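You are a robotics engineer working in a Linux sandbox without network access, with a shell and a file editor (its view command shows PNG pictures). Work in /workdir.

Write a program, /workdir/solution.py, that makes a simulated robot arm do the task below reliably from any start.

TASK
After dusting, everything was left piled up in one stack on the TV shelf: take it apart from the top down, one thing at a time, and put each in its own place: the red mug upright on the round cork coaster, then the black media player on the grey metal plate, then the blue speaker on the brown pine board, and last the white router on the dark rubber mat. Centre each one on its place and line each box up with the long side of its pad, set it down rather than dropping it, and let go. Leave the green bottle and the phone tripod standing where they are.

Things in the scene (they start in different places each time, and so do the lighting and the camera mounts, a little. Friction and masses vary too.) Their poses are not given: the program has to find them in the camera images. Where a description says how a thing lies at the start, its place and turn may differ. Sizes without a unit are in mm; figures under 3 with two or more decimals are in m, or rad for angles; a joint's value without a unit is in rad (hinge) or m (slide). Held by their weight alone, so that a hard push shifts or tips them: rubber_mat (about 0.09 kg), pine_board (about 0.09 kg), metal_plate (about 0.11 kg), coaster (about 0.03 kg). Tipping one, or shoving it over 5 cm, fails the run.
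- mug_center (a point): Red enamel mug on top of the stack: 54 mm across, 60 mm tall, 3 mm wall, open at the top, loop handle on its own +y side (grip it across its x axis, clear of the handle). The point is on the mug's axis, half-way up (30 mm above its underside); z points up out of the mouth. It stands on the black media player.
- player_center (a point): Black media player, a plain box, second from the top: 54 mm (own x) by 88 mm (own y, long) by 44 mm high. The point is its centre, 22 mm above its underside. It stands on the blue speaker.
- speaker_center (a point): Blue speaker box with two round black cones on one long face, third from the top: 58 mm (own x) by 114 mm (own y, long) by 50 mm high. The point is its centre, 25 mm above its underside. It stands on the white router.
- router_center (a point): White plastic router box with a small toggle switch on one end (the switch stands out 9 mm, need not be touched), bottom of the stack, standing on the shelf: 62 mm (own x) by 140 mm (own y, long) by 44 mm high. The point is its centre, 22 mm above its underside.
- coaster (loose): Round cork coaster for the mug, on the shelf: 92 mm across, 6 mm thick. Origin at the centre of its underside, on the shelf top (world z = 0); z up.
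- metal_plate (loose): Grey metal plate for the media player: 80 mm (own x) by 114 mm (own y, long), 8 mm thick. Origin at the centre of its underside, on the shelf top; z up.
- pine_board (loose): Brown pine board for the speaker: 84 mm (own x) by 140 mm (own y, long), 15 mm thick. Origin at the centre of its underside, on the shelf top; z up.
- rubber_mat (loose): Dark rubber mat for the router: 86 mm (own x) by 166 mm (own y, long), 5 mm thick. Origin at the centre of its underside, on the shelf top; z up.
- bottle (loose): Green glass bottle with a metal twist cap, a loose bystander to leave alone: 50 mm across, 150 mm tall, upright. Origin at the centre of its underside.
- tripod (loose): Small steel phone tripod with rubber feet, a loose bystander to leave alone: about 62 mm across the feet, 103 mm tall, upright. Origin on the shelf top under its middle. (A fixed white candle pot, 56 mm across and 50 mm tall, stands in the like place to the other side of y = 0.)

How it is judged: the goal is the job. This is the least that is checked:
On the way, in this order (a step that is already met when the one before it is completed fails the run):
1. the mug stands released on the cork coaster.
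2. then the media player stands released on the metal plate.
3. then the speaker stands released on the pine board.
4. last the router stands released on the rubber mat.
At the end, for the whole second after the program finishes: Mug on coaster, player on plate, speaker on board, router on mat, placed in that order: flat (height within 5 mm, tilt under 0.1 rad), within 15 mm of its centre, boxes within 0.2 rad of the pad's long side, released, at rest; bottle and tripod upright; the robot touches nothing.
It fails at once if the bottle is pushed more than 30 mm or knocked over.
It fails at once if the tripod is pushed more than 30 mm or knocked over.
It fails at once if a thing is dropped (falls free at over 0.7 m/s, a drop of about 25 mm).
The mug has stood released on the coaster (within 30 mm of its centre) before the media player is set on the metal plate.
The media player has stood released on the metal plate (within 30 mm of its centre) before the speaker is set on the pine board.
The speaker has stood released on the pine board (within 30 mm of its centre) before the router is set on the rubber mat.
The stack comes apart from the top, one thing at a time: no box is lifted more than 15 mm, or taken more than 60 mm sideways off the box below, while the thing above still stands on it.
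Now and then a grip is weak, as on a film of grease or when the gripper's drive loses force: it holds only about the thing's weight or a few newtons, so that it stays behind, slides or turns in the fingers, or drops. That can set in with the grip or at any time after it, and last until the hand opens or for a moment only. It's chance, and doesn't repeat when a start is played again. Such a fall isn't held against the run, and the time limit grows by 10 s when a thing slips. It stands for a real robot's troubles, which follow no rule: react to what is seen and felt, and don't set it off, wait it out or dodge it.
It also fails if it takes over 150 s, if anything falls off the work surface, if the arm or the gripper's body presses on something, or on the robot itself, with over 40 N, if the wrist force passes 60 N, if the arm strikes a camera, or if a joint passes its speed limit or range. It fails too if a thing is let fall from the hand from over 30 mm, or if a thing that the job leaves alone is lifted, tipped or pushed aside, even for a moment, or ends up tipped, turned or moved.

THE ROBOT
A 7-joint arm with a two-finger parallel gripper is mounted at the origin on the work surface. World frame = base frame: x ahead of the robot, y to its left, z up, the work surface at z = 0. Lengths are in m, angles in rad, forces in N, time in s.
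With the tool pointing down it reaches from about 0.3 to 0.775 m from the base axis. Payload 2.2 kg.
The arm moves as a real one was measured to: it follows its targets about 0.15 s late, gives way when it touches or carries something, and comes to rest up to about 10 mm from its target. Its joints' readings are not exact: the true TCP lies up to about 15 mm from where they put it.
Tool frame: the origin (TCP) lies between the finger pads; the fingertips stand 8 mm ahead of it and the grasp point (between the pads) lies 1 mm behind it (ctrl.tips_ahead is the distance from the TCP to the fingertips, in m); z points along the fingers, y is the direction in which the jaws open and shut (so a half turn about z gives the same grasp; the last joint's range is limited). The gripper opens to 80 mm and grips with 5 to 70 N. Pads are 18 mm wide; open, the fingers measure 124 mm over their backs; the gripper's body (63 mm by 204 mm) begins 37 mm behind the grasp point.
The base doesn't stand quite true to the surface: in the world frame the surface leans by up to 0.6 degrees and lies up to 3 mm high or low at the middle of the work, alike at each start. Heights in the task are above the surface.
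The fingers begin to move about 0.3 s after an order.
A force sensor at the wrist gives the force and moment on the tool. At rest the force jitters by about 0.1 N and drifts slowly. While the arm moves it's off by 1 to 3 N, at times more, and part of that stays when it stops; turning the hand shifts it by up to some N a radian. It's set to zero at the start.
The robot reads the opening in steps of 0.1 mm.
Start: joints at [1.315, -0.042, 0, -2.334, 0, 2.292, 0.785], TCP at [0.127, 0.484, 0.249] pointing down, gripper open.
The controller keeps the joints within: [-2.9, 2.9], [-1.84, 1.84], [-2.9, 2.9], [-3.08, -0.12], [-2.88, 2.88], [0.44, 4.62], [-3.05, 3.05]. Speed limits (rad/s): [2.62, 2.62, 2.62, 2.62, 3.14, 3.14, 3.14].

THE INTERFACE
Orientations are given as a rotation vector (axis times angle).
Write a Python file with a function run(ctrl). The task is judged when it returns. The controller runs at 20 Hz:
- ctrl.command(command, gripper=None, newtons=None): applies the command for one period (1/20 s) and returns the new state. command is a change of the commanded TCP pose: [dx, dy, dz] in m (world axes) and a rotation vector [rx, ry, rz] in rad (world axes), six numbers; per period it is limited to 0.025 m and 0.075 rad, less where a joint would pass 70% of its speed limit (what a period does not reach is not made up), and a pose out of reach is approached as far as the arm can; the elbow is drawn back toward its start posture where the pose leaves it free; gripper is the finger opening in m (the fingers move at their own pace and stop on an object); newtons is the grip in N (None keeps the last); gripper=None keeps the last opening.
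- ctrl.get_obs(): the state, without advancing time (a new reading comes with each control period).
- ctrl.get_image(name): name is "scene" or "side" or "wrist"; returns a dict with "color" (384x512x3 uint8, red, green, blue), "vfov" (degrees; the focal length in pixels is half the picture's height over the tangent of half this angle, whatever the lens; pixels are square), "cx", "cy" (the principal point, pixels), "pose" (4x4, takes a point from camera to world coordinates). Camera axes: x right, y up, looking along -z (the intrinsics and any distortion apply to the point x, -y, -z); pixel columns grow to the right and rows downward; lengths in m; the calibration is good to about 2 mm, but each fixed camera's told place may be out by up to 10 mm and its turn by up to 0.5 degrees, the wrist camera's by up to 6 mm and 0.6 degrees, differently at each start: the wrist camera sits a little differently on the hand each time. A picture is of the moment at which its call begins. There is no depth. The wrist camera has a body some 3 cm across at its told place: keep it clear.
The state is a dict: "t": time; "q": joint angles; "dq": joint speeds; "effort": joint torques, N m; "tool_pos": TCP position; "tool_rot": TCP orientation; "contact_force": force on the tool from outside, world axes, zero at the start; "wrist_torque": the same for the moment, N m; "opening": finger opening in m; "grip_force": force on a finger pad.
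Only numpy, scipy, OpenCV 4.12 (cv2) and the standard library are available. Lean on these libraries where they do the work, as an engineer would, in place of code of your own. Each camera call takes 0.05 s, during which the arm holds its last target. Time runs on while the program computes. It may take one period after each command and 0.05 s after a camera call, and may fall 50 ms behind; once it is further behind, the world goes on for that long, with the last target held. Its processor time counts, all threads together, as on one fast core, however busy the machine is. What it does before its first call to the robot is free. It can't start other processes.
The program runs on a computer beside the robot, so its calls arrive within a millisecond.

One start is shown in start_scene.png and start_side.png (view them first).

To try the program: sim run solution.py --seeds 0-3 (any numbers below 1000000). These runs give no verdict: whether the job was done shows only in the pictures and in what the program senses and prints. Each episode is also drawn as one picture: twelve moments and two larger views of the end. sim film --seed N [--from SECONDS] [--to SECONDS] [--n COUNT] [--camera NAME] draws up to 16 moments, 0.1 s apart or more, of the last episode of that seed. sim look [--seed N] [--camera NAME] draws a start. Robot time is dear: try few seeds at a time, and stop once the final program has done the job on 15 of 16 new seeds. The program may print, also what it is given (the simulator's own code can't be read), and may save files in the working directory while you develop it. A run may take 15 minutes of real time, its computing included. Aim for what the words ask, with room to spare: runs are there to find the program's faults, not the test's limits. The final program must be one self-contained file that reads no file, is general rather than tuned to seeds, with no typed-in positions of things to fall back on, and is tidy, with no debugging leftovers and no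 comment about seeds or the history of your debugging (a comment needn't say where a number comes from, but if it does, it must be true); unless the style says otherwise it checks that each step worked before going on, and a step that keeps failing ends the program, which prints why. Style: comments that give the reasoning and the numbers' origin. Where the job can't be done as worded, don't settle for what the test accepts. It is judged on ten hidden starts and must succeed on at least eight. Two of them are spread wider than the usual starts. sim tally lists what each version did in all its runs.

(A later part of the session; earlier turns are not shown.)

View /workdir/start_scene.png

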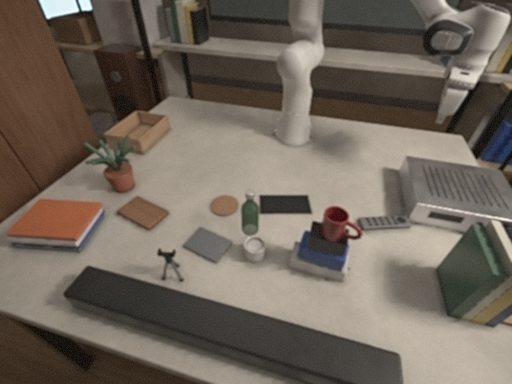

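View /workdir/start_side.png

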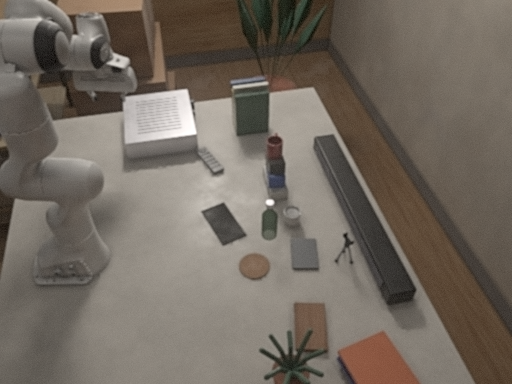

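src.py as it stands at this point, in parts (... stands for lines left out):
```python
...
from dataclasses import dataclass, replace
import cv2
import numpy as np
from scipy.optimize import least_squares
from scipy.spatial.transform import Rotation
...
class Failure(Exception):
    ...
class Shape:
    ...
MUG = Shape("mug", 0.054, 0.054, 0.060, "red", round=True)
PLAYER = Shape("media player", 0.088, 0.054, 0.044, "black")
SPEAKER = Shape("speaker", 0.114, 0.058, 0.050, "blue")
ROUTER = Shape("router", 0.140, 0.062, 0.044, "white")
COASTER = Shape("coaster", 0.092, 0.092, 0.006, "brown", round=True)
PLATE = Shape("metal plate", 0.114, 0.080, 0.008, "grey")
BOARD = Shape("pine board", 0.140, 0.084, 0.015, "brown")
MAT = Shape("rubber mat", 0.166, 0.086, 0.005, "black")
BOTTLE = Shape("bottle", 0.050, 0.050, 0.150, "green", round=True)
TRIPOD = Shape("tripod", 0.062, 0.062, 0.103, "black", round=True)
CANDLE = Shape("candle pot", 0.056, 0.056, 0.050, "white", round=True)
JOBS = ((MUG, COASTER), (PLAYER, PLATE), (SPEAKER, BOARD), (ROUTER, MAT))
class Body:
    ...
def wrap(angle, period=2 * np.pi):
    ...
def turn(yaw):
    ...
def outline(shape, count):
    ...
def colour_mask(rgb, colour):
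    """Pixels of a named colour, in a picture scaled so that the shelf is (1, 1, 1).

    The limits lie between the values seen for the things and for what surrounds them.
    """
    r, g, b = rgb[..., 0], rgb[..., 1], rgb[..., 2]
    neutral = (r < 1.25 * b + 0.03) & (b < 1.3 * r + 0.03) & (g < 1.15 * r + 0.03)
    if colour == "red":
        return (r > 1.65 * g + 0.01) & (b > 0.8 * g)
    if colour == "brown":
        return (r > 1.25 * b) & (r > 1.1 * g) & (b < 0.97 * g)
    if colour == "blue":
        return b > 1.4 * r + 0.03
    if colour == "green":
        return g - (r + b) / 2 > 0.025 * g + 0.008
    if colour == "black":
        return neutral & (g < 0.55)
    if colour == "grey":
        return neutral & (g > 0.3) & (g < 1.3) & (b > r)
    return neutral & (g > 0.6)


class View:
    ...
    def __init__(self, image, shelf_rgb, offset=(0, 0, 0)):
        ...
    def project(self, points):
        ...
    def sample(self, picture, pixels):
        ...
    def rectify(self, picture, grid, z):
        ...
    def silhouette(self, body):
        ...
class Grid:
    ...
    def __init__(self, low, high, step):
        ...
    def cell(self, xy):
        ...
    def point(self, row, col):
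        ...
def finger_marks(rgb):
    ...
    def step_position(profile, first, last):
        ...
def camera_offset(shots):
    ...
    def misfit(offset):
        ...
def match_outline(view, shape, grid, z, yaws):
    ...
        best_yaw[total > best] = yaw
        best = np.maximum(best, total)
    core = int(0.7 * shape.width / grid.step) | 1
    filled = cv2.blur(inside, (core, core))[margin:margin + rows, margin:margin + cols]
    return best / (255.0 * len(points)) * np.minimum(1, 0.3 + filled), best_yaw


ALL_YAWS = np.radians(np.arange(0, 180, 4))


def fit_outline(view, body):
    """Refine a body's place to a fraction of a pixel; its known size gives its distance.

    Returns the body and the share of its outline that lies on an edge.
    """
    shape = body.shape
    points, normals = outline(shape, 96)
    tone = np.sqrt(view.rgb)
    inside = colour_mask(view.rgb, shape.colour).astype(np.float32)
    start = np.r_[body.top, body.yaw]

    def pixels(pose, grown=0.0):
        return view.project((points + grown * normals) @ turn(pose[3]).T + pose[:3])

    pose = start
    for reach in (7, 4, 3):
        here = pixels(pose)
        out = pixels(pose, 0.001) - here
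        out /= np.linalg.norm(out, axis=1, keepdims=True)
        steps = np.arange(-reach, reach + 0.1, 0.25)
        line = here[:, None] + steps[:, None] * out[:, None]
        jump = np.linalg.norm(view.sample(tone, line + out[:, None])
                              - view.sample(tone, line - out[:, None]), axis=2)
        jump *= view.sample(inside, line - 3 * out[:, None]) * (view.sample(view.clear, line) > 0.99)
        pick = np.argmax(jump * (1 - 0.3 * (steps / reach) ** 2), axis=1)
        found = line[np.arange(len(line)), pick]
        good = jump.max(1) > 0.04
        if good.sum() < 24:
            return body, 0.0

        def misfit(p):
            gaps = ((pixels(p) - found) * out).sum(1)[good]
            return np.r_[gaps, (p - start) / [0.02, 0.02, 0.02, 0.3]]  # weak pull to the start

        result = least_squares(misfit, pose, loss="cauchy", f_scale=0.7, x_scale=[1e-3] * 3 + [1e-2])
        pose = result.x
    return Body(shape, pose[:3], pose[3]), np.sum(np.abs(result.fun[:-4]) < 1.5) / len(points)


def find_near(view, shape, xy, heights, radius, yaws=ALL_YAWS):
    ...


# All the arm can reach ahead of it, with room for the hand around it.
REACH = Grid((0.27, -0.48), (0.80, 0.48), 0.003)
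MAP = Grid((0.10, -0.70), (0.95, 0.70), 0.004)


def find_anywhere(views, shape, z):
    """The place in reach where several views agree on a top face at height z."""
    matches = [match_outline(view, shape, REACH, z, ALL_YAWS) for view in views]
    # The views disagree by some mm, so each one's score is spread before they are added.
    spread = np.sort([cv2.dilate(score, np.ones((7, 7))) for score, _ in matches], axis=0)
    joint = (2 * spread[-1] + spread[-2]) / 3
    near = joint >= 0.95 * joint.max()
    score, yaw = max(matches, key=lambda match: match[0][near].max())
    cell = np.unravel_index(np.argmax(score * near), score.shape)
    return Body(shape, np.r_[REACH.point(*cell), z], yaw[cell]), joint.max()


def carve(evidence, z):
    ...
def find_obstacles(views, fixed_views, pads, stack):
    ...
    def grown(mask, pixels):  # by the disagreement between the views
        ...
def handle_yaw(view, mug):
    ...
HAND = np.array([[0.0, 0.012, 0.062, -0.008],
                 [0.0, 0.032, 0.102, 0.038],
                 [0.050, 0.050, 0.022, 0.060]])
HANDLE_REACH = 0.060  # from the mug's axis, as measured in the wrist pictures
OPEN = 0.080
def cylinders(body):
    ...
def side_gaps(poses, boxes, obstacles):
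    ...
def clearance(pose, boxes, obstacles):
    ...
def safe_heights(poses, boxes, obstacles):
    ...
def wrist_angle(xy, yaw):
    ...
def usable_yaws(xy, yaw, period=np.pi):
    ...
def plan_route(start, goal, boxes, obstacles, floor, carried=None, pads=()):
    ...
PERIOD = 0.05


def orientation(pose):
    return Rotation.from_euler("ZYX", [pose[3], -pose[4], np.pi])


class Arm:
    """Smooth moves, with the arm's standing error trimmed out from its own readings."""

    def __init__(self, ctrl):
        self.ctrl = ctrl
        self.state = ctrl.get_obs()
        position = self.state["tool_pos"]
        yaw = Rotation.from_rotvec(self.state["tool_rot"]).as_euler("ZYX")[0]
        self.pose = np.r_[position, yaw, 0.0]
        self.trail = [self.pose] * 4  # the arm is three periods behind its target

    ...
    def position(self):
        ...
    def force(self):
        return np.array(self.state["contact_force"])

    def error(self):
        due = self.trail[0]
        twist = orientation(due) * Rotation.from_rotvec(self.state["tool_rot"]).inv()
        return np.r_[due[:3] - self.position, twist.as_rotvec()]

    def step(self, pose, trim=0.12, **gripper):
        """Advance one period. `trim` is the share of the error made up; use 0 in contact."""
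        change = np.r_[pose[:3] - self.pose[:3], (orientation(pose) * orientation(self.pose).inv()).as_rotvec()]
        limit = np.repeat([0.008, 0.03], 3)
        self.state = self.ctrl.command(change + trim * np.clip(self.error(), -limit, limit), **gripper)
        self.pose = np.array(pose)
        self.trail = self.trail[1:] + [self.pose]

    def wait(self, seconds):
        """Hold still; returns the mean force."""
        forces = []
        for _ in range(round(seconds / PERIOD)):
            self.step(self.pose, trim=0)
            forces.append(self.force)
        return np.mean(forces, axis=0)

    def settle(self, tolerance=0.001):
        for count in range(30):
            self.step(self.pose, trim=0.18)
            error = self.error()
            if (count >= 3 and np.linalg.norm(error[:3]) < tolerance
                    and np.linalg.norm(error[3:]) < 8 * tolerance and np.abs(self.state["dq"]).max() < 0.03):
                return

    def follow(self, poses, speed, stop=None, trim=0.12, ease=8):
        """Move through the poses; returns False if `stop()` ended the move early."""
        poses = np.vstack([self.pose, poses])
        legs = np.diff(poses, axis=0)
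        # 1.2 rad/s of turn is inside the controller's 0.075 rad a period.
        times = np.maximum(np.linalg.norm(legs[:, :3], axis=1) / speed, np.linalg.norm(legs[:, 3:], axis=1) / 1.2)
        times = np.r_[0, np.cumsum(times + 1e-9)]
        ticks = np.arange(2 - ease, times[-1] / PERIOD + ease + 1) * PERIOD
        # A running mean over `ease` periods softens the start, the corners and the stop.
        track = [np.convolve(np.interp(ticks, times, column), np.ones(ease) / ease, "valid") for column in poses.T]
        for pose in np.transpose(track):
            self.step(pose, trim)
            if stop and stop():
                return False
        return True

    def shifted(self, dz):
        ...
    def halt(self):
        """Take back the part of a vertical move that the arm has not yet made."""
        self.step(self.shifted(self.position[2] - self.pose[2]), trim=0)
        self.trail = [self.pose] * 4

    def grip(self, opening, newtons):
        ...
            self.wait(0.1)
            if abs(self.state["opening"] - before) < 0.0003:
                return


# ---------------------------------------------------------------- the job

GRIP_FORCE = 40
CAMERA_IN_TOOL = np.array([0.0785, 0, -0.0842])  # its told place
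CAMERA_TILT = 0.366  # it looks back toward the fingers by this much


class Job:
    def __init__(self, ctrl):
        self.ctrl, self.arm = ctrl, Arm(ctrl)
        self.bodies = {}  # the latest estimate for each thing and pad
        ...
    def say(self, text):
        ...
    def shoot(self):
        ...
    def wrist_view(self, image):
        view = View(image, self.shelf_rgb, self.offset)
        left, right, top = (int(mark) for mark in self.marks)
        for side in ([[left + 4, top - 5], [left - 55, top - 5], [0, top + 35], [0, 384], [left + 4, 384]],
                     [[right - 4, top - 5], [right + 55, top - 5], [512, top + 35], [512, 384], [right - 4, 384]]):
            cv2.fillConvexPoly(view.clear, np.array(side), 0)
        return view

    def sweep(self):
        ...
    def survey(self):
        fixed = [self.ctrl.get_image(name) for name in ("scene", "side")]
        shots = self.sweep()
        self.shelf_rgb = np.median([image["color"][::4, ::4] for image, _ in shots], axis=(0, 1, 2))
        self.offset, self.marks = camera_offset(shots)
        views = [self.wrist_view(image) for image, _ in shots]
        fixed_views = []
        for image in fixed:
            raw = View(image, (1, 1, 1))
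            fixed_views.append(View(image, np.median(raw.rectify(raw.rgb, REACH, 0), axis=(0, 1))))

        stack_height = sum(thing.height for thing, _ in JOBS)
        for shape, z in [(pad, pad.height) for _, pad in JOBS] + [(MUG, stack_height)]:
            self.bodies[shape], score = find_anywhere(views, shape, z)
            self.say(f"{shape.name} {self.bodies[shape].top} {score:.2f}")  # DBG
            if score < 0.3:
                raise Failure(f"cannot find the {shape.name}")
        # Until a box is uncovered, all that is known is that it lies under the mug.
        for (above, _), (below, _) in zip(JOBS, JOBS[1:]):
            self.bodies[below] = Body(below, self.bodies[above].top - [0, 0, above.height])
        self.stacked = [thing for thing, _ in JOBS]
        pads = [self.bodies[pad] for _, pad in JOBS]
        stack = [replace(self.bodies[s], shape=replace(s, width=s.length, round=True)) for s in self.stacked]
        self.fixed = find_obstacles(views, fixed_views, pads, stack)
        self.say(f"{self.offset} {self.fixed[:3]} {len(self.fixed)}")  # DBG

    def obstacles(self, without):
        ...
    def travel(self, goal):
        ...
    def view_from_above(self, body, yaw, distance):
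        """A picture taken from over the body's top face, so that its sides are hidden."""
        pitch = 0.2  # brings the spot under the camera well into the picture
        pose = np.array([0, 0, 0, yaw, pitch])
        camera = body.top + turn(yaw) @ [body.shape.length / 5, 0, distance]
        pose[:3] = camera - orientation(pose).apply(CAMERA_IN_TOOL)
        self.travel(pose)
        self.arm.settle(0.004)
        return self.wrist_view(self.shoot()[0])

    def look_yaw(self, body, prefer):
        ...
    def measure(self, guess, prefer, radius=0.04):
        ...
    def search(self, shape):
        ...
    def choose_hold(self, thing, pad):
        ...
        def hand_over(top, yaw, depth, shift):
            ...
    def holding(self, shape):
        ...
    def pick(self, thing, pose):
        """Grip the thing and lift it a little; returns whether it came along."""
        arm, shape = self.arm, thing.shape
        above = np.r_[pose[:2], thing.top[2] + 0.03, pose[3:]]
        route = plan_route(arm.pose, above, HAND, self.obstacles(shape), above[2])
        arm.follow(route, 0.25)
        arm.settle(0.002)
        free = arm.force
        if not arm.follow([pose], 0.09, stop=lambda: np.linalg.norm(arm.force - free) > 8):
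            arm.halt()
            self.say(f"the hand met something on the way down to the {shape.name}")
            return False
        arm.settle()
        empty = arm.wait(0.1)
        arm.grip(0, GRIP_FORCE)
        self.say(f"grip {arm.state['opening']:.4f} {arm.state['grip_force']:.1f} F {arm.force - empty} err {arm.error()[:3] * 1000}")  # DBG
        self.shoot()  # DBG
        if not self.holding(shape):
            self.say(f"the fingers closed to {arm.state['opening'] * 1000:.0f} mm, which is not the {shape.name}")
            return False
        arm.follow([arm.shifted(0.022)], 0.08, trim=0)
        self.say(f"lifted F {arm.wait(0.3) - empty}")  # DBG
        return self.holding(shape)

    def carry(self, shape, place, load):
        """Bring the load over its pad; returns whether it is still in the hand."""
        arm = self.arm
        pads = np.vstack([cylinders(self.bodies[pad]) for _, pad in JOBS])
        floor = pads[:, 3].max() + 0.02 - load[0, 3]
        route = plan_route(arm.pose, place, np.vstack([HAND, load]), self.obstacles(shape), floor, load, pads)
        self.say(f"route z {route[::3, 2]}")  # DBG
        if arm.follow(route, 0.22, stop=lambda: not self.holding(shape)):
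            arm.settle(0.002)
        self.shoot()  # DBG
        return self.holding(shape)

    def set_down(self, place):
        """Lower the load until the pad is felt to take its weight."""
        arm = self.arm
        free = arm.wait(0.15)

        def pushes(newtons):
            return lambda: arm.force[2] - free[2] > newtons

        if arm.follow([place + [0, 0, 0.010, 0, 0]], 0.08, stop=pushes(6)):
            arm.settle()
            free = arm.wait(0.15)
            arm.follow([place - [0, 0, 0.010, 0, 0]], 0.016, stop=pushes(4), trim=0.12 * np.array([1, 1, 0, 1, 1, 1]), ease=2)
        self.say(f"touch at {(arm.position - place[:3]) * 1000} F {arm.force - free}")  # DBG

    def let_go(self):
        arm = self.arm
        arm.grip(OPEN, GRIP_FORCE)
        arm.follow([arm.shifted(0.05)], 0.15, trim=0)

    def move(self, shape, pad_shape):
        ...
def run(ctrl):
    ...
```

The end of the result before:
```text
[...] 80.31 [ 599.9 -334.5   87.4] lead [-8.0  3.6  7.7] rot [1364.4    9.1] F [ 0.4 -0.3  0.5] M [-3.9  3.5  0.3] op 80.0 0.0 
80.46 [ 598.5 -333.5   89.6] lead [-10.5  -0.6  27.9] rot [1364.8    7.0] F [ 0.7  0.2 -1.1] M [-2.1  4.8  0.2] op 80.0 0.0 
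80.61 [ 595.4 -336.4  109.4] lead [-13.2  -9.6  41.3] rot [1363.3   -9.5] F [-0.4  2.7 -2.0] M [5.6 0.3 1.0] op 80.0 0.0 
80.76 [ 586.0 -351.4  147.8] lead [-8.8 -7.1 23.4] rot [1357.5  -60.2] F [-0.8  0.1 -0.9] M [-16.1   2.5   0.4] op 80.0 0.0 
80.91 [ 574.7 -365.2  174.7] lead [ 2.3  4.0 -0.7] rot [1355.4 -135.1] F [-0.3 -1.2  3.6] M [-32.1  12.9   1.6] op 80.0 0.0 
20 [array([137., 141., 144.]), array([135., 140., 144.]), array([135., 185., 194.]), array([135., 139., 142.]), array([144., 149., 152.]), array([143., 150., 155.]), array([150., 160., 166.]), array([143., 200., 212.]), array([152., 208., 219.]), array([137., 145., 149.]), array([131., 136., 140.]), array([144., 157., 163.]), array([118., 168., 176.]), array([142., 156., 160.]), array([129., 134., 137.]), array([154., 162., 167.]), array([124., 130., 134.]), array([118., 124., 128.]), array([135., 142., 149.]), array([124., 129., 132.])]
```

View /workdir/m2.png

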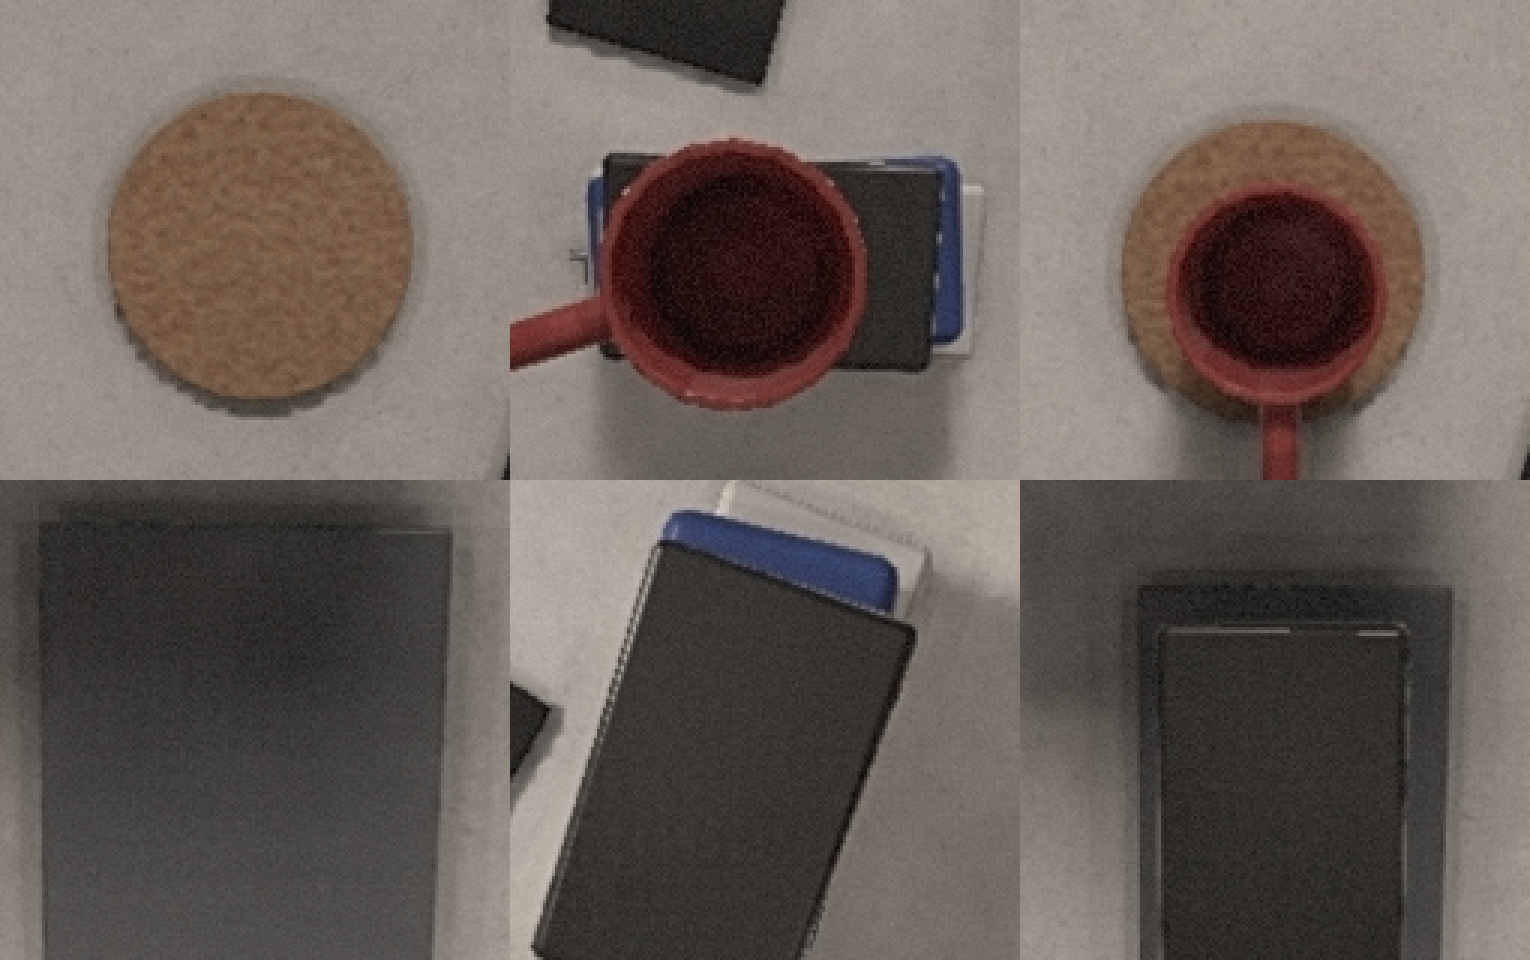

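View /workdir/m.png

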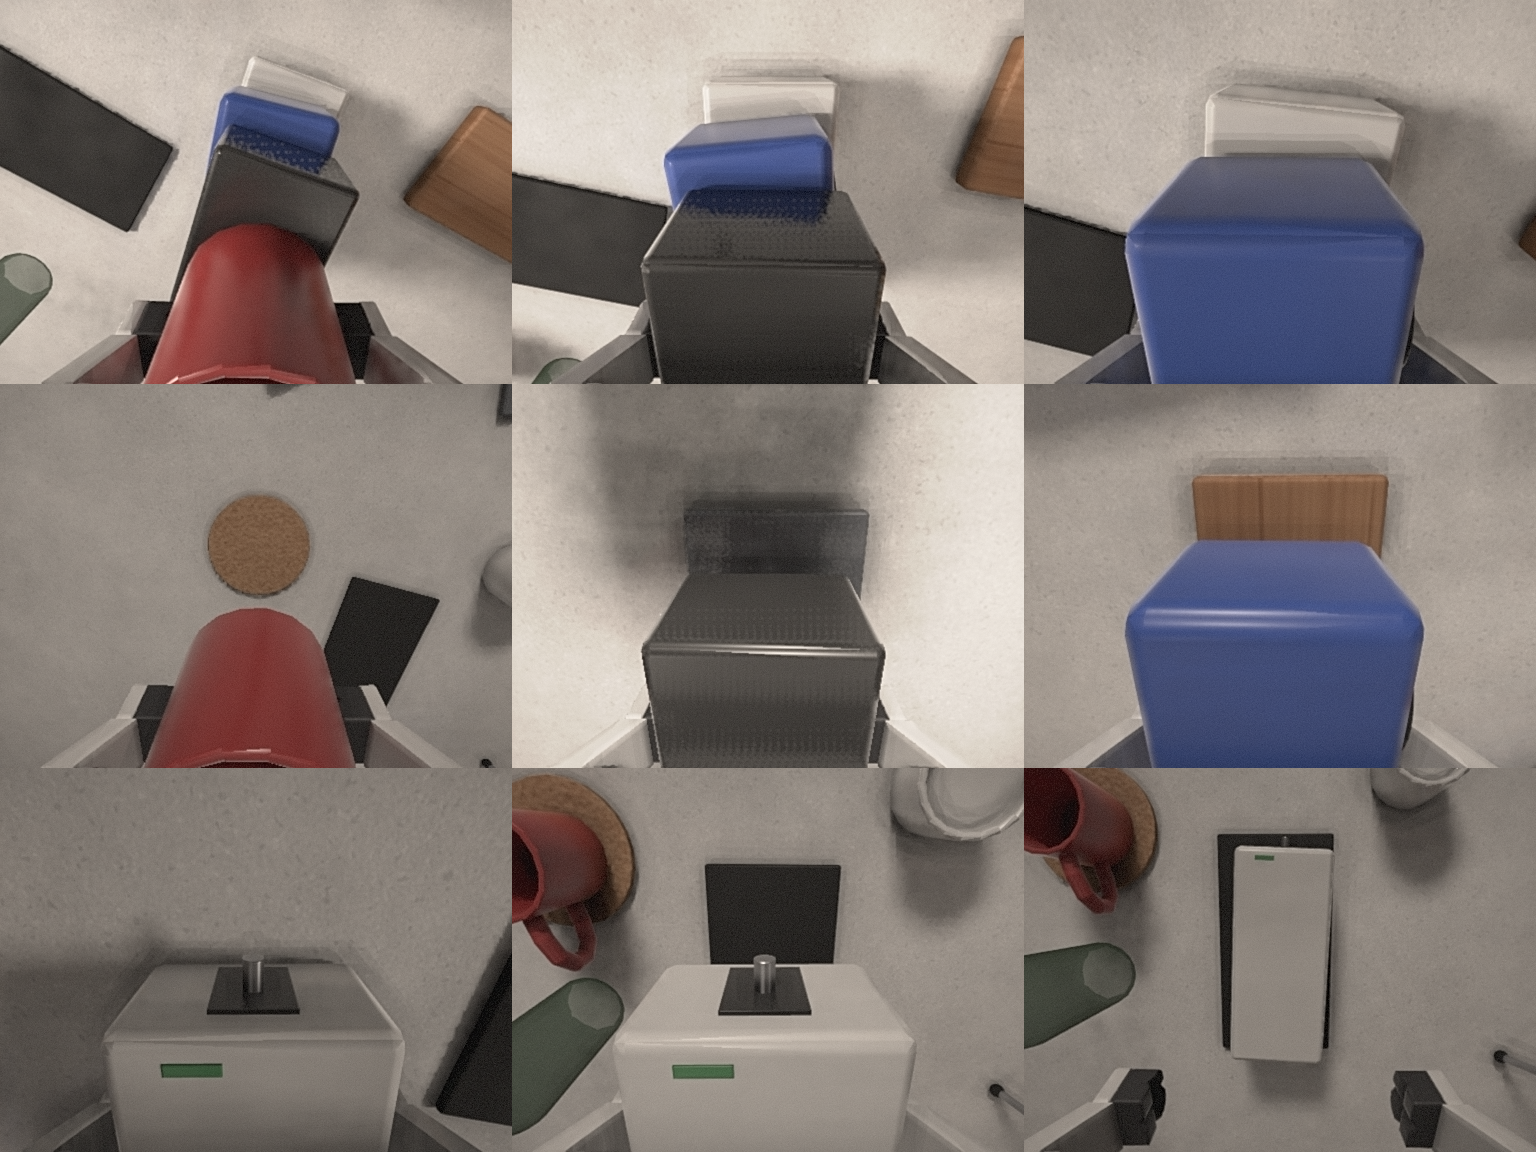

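```bash
cd /workdir; cat > fr.py <<'E'
import pickle,sys,numpy as np
from scipy.spatial.transform import Rotation as R
np.set_printoptions(precision=4,suppress=True,linewidth=200)
DH=[(0,.333,0),(0,0,-1),(0,.316,1),(.0825,0,1),(-.0825,.384,-1),(0,0,1),(.088,0,1)]
def fk(q):
    T=np.eye(4);Z=[];P=[]
    for (a,d,al),t in zip(DH,q):
        ca,sa,c,s=np.cos(al*np.pi/2),np.sin(al*np.pi/2),np.cos(t),np.sin(t)
        T=T@np.array([[c,-s,0,a],[s*ca,c*ca,-sa,-d*sa],[s*sa,c*sa,ca,d*ca],[0,0,0,1]]);Z.append(T[:3,2]);P.append(T[:3,3])
    return T,np.array(Z),np.array(P)
D=pickle.load(open('data/run2.pkl','rb'));L=D['log']
for k in (0,500,1500):
    o=L[k][2];T,_,_=fk(o['q']);print(T[:3,:3].T@(o['tool_pos']-T[:3,3]))
c=np.array([0.1263, 0.4829, 0.2486]);r=R.from_rotvec([ 2.4858,  1.9193, -0.0021]);C=[];Rr=[]
for d,k,o in L:
    c=c+d[:3];r=R.from_rotvec(d[3:])*r;C.append(c);Rr.append(r)
for lag in (2,3,4):
  A=[];B=[];Ts=[]
  for i in range(10,len(L)):
    o=L[i][2]
    if o['grip_force']>1: continue
    T,Z,P=fk(o['q']);J=np.vstack([np.cross(Z,o['tool_pos']-P).T,Z.T])
    e=np.r_[C[i-lag]-o['tool_pos'],(Rr[i-lag]*R.from_rotvec(o['tool_rot']).inv()).as_rotvec()]
    W=np.array([1,1,1,.2,.2,.2])[:,None]
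    dq=o['dq'];ddq=(L[min(i+1,len(L)-1)][2]['dq']-L[i-1][2]['dq'])/.1
    if np.abs(dq).max()<.03: continue
    A.append(W*np.hstack([J*np.tanh(dq/.01),J*dq,J*ddq,J]));B.append(W[:,0]*e);Ts.append(o['t'])
  A=np.array(A);B=np.array(B);x=np.linalg.lstsq(A.reshape(-1,28),B.ravel(),rcond=None)[0]
  print(lag,'raw',B.std(0),'res',(B-A@x).std(0));print(x.reshape(4,7))
res=B-A@x
for i in range(0,len(Ts),60):print(round(Ts[i]),res[i:i+60].mean(0)*1000)
E
python3 fr.py
```

```text
[-0.     -0.      0.2112]
[ 0.     -0.      0.2112]
[ 0.     -0.      0.2112]
2 raw [0.0079 0.0059 0.0062 0.0036 0.0043 0.0103] res [0.0041 0.0023 0.0035 0.002  0.0024 0.002 ]
[[ 0.0012  0.0037 -0.0003  0.0038  0.0099  0.0137  0.0136]
 [ 0.029   0.0834  0.0444  0.085   0.0973  0.1058  0.0898]
 [ 0.0034  0.0048  0.0017  0.0037 -0.001   0.0059 -0.0015]
 [-0.0015 -0.0026 -0.0002  0.0001  0.0014 -0.0023 -0.0021]]
3 raw [0.0061 0.0032 0.0038 0.0031 0.004  0.0059] res [0.004  0.0023 0.0035 0.002  0.0024 0.0021]
[[ 0.0009  0.0033 -0.0007  0.0039  0.0102  0.0138  0.0139]
 [-0.0174  0.0384 -0.0028  0.0381  0.0447  0.0601  0.0387]
 [ 0.0029  0.0024  0.0006  0.001  -0.0042  0.0021 -0.0044]
 [-0.0009 -0.0024 -0.0007  0.0003  0.0015 -0.0025 -0.0021]]
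4 raw [0.0055 0.0083 0.0043 0.0028 0.0038 0.0029] res [0.0039 0.0024 0.0035 0.002  0.0024 0.0021]
[[ 0.0005  0.003  -0.001   0.0041  0.0104  0.0137  0.0141]
 [-0.0639 -0.0078 -0.0499 -0.0098 -0.0084  0.0129 -0.0129]
 [ 0.0044  0.0017  0.0017  0.0003 -0.0052  0.0002 -0.0048]
 [-0.0006 -0.0026 -0.0009  0.0002  0.0016 -0.0026 -0.0021]]
1 [-1.6717  0.988  -3.3164 -0.9073 -0.5816 -2.1778]
4 [ 1.3308 -1.2819  1.0139  1.6877 -0.485  -1.6941]
7 [ 0.6783 -0.3112  5.0491 -0.7964 -3.3497  1.8997]
12 [-1.2096 -1.4662 -1.7453 -1.2857  2.2085 -0.6133]
15 [ 1.1545  0.5383  0.771  -0.4309 -1.342   0.2177]
18 [-1.0573  0.6939  0.0884  0.9597 -0.6601  0.9248]
35 [-2.1463  0.1657 -1.6484 -0.9815  1.4193  0.3149]
38 [-2.8603  0.4585 -0.0248  0.2928  1.8033 -1.2056]
41 [ 0.9982 -1.2276  1.7109 -0.8135 -0.1882  1.0877]
56 [-3.8921  0.2363  0.1542  1.1283 -0.1013 -0.2756]
59 [ 0.512   1.2449  0.2921  1.9139 -0.0186 -1.148 ]
62 [-0.5167 -0.4036  0.2451 -0.3079  0.2389  0.1377]
66 [-0.1416 -0.2369  0.0092 -1.0915  0.0954  0.7698]
80 [-2.3648 -0.9067  0.0971  0.4102 -1.1759  1.3053]
84 [ 0.6899  0.9057 -0.3611  0.1519 -0.152  -0.4942]
87 [ 3.184  -2.7223 -0.7135  0.4857  0.0108  0.6646]
90 [ 0.6476 -1.1329  0.7796 -0.8714 -2.3206  0.6536]
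93 [-0.5698 -0.817  -0.6803 -0.4856 -0.597   0.073 ]
109 [ 2.3968 -0.2513 -3.796   1.2002 -0.9716  1.0023]
```

```bash
cd /workdir; python3 - <<'E'
s=open('src.py').read()
def rep(a,b,n=1):
    global s
    assert s.count(a)>=1,a
    s=s.replace(a,b)
rep("return neutral & (g > 0.3) & (g < 1.3) & (b > r)","return neutral & (g > 0.22) & (g < 1.3) & (b > 0.98 * r - 0.01)")
# edge choice
a=s.index("    tone = np.sqrt(view.rgb)\n");b=s.index("        if good.sum() < 24")
s=s[:a]+'''    inside = colour_mask(view.rgb, shape.colour).astype(np.float32)
    start = np.r_[body.top, body.yaw]

    def pixels(pose, grown=0.0):
        return view.project((points + grown * normals) @ turn(pose[3]).T + pose[:3])

    pose = start
    for reach in (10, 6, 4):
        here = pixels(pose)
        out = pixels(pose, 0.001) - here
        out /= np.linalg.norm(out, axis=1, keepdims=True)
        steps = np.arange(-reach, reach + 0.1, 0.25)
        line = here[:, None] + steps[:, None] * out[:, None]
        along = out[:, None, ::-1] * [1, -1]
        inner, outer = (np.mean([view.sample(view.rgb, line + side * out[:, None] + k * along)
                                 for k in (-2, 0, 2)], axis=0) for side in (-1, 1))
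        if shape.colour in HUES:  # shadows and the mug's inner rim have no such step in hue
            jump = (inner - outer) @ HUES[shape.colour]
        else:
            jump = np.linalg.norm(np.sqrt(outer) - np.sqrt(inner), axis=2)
        jump *= view.sample(inside, line - 3 * out[:, None]) * (view.sample(view.clear, line) > 0.99)
        if shape in (PLATE, MAT):  # plain tops ringed by shadow: the innermost clear step is the edge
            peak = (jump >= np.roll(jump, -1, axis=1)) & (jump > np.maximum(0.4 * jump.max(1, keepdims=True), 0.025))
            pick = np.argmax(peak, axis=1)
        else:
            pick = np.argmax(jump * (1 - 0.3 * (steps / reach) ** 2), axis=1)
        found = line[np.arange(len(line)), pick]
        good = jump.max(1) > 0.03
'''+s[b:]
rep('''ALL_YAWS = np.radians(np.arange(0, 180, 4))
''','''ALL_YAWS = np.radians(np.arange(0, 180, 4))
HUES = {"red": np.array([1, -1, 0]), "brown": np.array([1, 0, -1]), "blue": np.array([-1, 0, 1])}
''')
rep('''        view = View(image, self.shelf_rgb, self.offset)
''','''        # The exposure changes from picture to picture, but the shelf fills most of each.
        brightness = np.percentile(image["color"][:270:4, ::4, 1], 60)
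        view = View(image, self.shelf_rgb * brightness / self.shelf_rgb[1], self.offset)
''')
rep('''        for shape, z in [(pad, pad.height) for _, pad in JOBS] + [(MUG, stack_height)]:
            self.bodies[shape], score = find_anywhere(views, shape, z)
''','''        for shape in (MUG, MAT, BOARD, COASTER, PLATE):
            z = stack_height if shape is MUG else shape.height
            self.bodies[shape], score = find_anywhere(views, shape, z, avoid=self.bodies.values())
''')
rep('def find_anywhere(views, shape, z):','def find_anywhere(views, shape, z, avoid=()):')
rep('''    near = joint >= 0.95''','''    for body in avoid:  # so that, say, the mat cannot be taken for the plate
        row, col = REACH.cell(body.top)
        cv2.circle(joint, (int(col), int(row)), int(0.06 / REACH.step), 0, -1)
    near = joint >= 0.95''')
# arm
rep('''class Arm:
    """Smooth moves, with the arm's standing error trimmed out from its own readings."""
''','''# The arm's links (a, d, alpha) in modified Denavit-Hartenberg form: those of a Franka arm,
# which reproduce the reported TCP from the reported joints.
LINKS = np.array([[0, 0.333, 0], [0, 0, -1], [0, 0.316, 1], [0.0825, 0, 1],
                  [-0.0825, 0.384, -1], [0, 0, 1], [0.088, 0, 1]]) * [1, 1, np.pi / 2]
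# How far each joint sticks behind its target through friction, fitted to logged moves.
STICTION = np.array([0.001, 0.004, 0.001, 0.004, 0.010, 0.014, 0.014])


def jacobian(joints, tcp):
    frame, columns = np.eye(4), []
    for (a, d, alpha), angle in zip(LINKS, joints):
        ca, sa, c, s = np.cos(alpha), np.sin(alpha), np.cos(angle), np.sin(angle)
        frame = frame @ [[c, -s, 0, a], [s * ca, c * ca, -sa, -d * sa], [s * sa, c * sa, ca, d * ca], [0, 0, 0, 1]]
        columns.append(np.r_[np.cross(frame[:3, 2], tcp - frame[:3, 3]), frame[:3, 2]])
    return np.transpose(columns)


class Arm:
    """Smooth moves. Joint friction is allowed for, and what error is left is trimmed out."""
''')
rep('''        self.trail = [self.pose] * 4  # the arm is three periods behind its target
''','''        self.trail = [self.pose] * 5  # the arm is three to four periods behind its target
        self.lean = np.zeros(7)  # -1..1: which way each joint's friction is being led
''')
rep("self.trail = [self.pose] * 4","self.trail = [self.pose] * 5")
rep('''        self.state = self.ctrl.command(change + trim * np.clip(self.error(), -limit, limit), **gripper)
''','''        change += trim * np.clip(self.error(), -limit, limit)
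        # Without this lead, the hand swerves by 10 mm whenever a vertical move reverses.
        jac = jacobian(self.state["q"], self.position)
        lean = np.clip(self.lean + np.linalg.pinv(jac, 0.02) @ change / 0.003, -1, 1)
        self.state = self.ctrl.command(change + jac @ (STICTION * (lean - self.lean)), **gripper)
        self.lean = lean
''')
rep("def step(self, pose, trim=0.12, **gripper):","def step(self, pose, trim, **gripper):")
rep('''        for count in range(30):
            self.step(self.pose, trim=0.18)
            error = self.error()
            if (count >= 3 and np.linalg.norm(error[:3]) < tolerance
                    and np.linalg.norm(error[3:]) < 8 * tolerance and np.abs(self.state["dq"]).max() < 0.03):
''','''        for count in range(24):
            self.step(self.pose, trim=0.1 if count >= 3 else 0)
            error = self.error()
            if (count >= 3 and np.linalg.norm(error[:3]) < tolerance
                    and np.linalg.norm(error[3:]) < 6 * tolerance and np.abs(self.state["dq"]).max() < 0.04):
''')
rep("def settle(self, tolerance=0.001):","def settle(self, tolerance):")
rep("stop=None, trim=0.12, ease=8","stop=None, trim=0.02, ease=8")
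rep("self.arm.settle(0.004)","self.arm.settle(0.008)")
rep('''        arm.settle(0.002)
        free = arm.force
        if not arm.follow([pose], 0.09, stop=lambda: np.linalg.norm(arm.force - free) > 8):''','''        arm.settle(0.003)
        free = arm.force
        if not arm.follow([pose], 0.08, stop=lambda: np.linalg.norm(arm.force - free) > 8, trim=SIDEWAYS):''')
rep("        arm.settle()\n        empty","        arm.settle(0.002)\n        empty")
rep("arm.follow([arm.shifted(0.022)], 0.08, trim=0)","arm.follow([arm.shifted(0.026)], 0.08, trim=SIDEWAYS)")
rep("            arm.settle(0.002)\n        self.shoot()","            arm.settle(0.003)\n        self.shoot()")
a=s.index("        def pushes(newtons)");b=s.index('        self.say(f"touch')
s=s[:a]+'''        # The last 12 mm are taken slowly, and as much again is allowed for a wrong height.
        arm.follow([place + [0, 0, 0.012, 0, 0], place - [0, 0, 0.016, 0, 0]], [0.09, 0.02],
                   stop=lambda: arm.force[2] - free[2] > 3.5, trim=SIDEWAYS)
'''+s[b:]
rep("arm.follow([arm.shifted(0.05)], 0.15, trim=0)","arm.follow([arm.shifted(0.045)], 0.1, trim=SIDEWAYS)")
rep("GRIP_FORCE = 40\n","GRIP_FORCE = 40\nSIDEWAYS = 0.1 * np.array([1, 1, 0, 1, 1, 1])  # trim for vertical moves, which may end in contact\n")
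open('src.py','w').write(s)
E
cat > refit.py <<'E'
import pickle,sys,numpy as np,cv2
exec(open('src.py').read())
np.set_printoptions(precision=1,suppress=True,linewidth=200)
SH={s.name:s for j in JOBS for s in j}
def load(seed):
    D=pickle.load(open(f'data/run{seed}.pkl','rb'));j=Job.__new__(Job);shots=[(i[1],i[2]) for i in D['img'][2:7]]
    j.shelf_rgb=np.median([im['color'][::4,::4] for im,_ in shots],axis=(0,1,2));j.offset,j.marks=camera_offset(shots)
    return D,j,[j.wrist_view(i[1]) for i in D['img'][2:]]
if __name__=='__main__':
  for seed in sys.argv[1:]:
    D,j,V=load(seed);T=[];print('seed',seed)
    for _,_,n,top,yaw,c in D['fits']:
        v=min(V,key=lambda v:np.linalg.norm(v.centre-c))
        b,sc=find_near(v,SH[n],top,top[2]+np.linspace(-.016,.016,5),.04)
        print('  %-13s'%n,b.top*1000,'%.3f %.2f'%(b.yaw,sc),(b.top-top)*1000)
        I=np.clip(v.rgb*150,0,255).astype(np.uint8)[...,::-1].copy()
        for p in v.project(outline(b.shape,40)[0]@turn(b.yaw).T+b.top): cv2.circle(I,tuple(np.round(p*16).astype(int)),12,(0,255,255),-1,cv2.LINE_AA,4)
        T.append(I)
    while len(T)%3:T.append(0*T[0])
    cv2.imwrite('m.png',np.vstack([np.hstack(T[i:i+3]) for i in range(0,len(T),3)]))
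E
python3 refit.py 2
```

```text
seed 2
  coaster       [432.5 144.    4.2] 0.102 0.99 [  0.4   1.1 -11.4]
  mug           [ 548.3 -136.2  199.4] -0.507 0.97 [ 0.6  2.4 11.3]
  mug           [433.8 142.9  64.7] -0.018 0.97 [ 0.2  2.7 15.1]
  metal plate   [655.2 304.8  12.1] 1.653 0.77 [  2.6  -5.6 -11.6]
  media player  [ 556.6 -132.7  136.4] 3.101 0.92 [ 0.   0.1 -0. ]
  media player  [653.2 306.1  49.2] 1.659 0.84 [-0.1  0.5  1.4]
  pine board    [ 588.7 -328.6   17.7] 1.362 0.89 [-0.1 -0.1 -0.5]
  speaker       [ 559.7 -130.9   89. ] 0.065 1.00 [-0.3  1.1 -2.9]
  speaker       [ 588.5 -331.7   63.2] 1.360 0.98 [-0.8  0.3 -1.4]
  rubber mat    [537.3  22.8   5.9] 1.307 0.94 [-0.   0.  -0.2]
  router        [ 562.8 -132.5   39.9] 3.103 0.87 [ 0.   0.  -0.5]
  router        [539.3  19.3  48.8] 1.268 0.92 [-0.  0.  0.]
```

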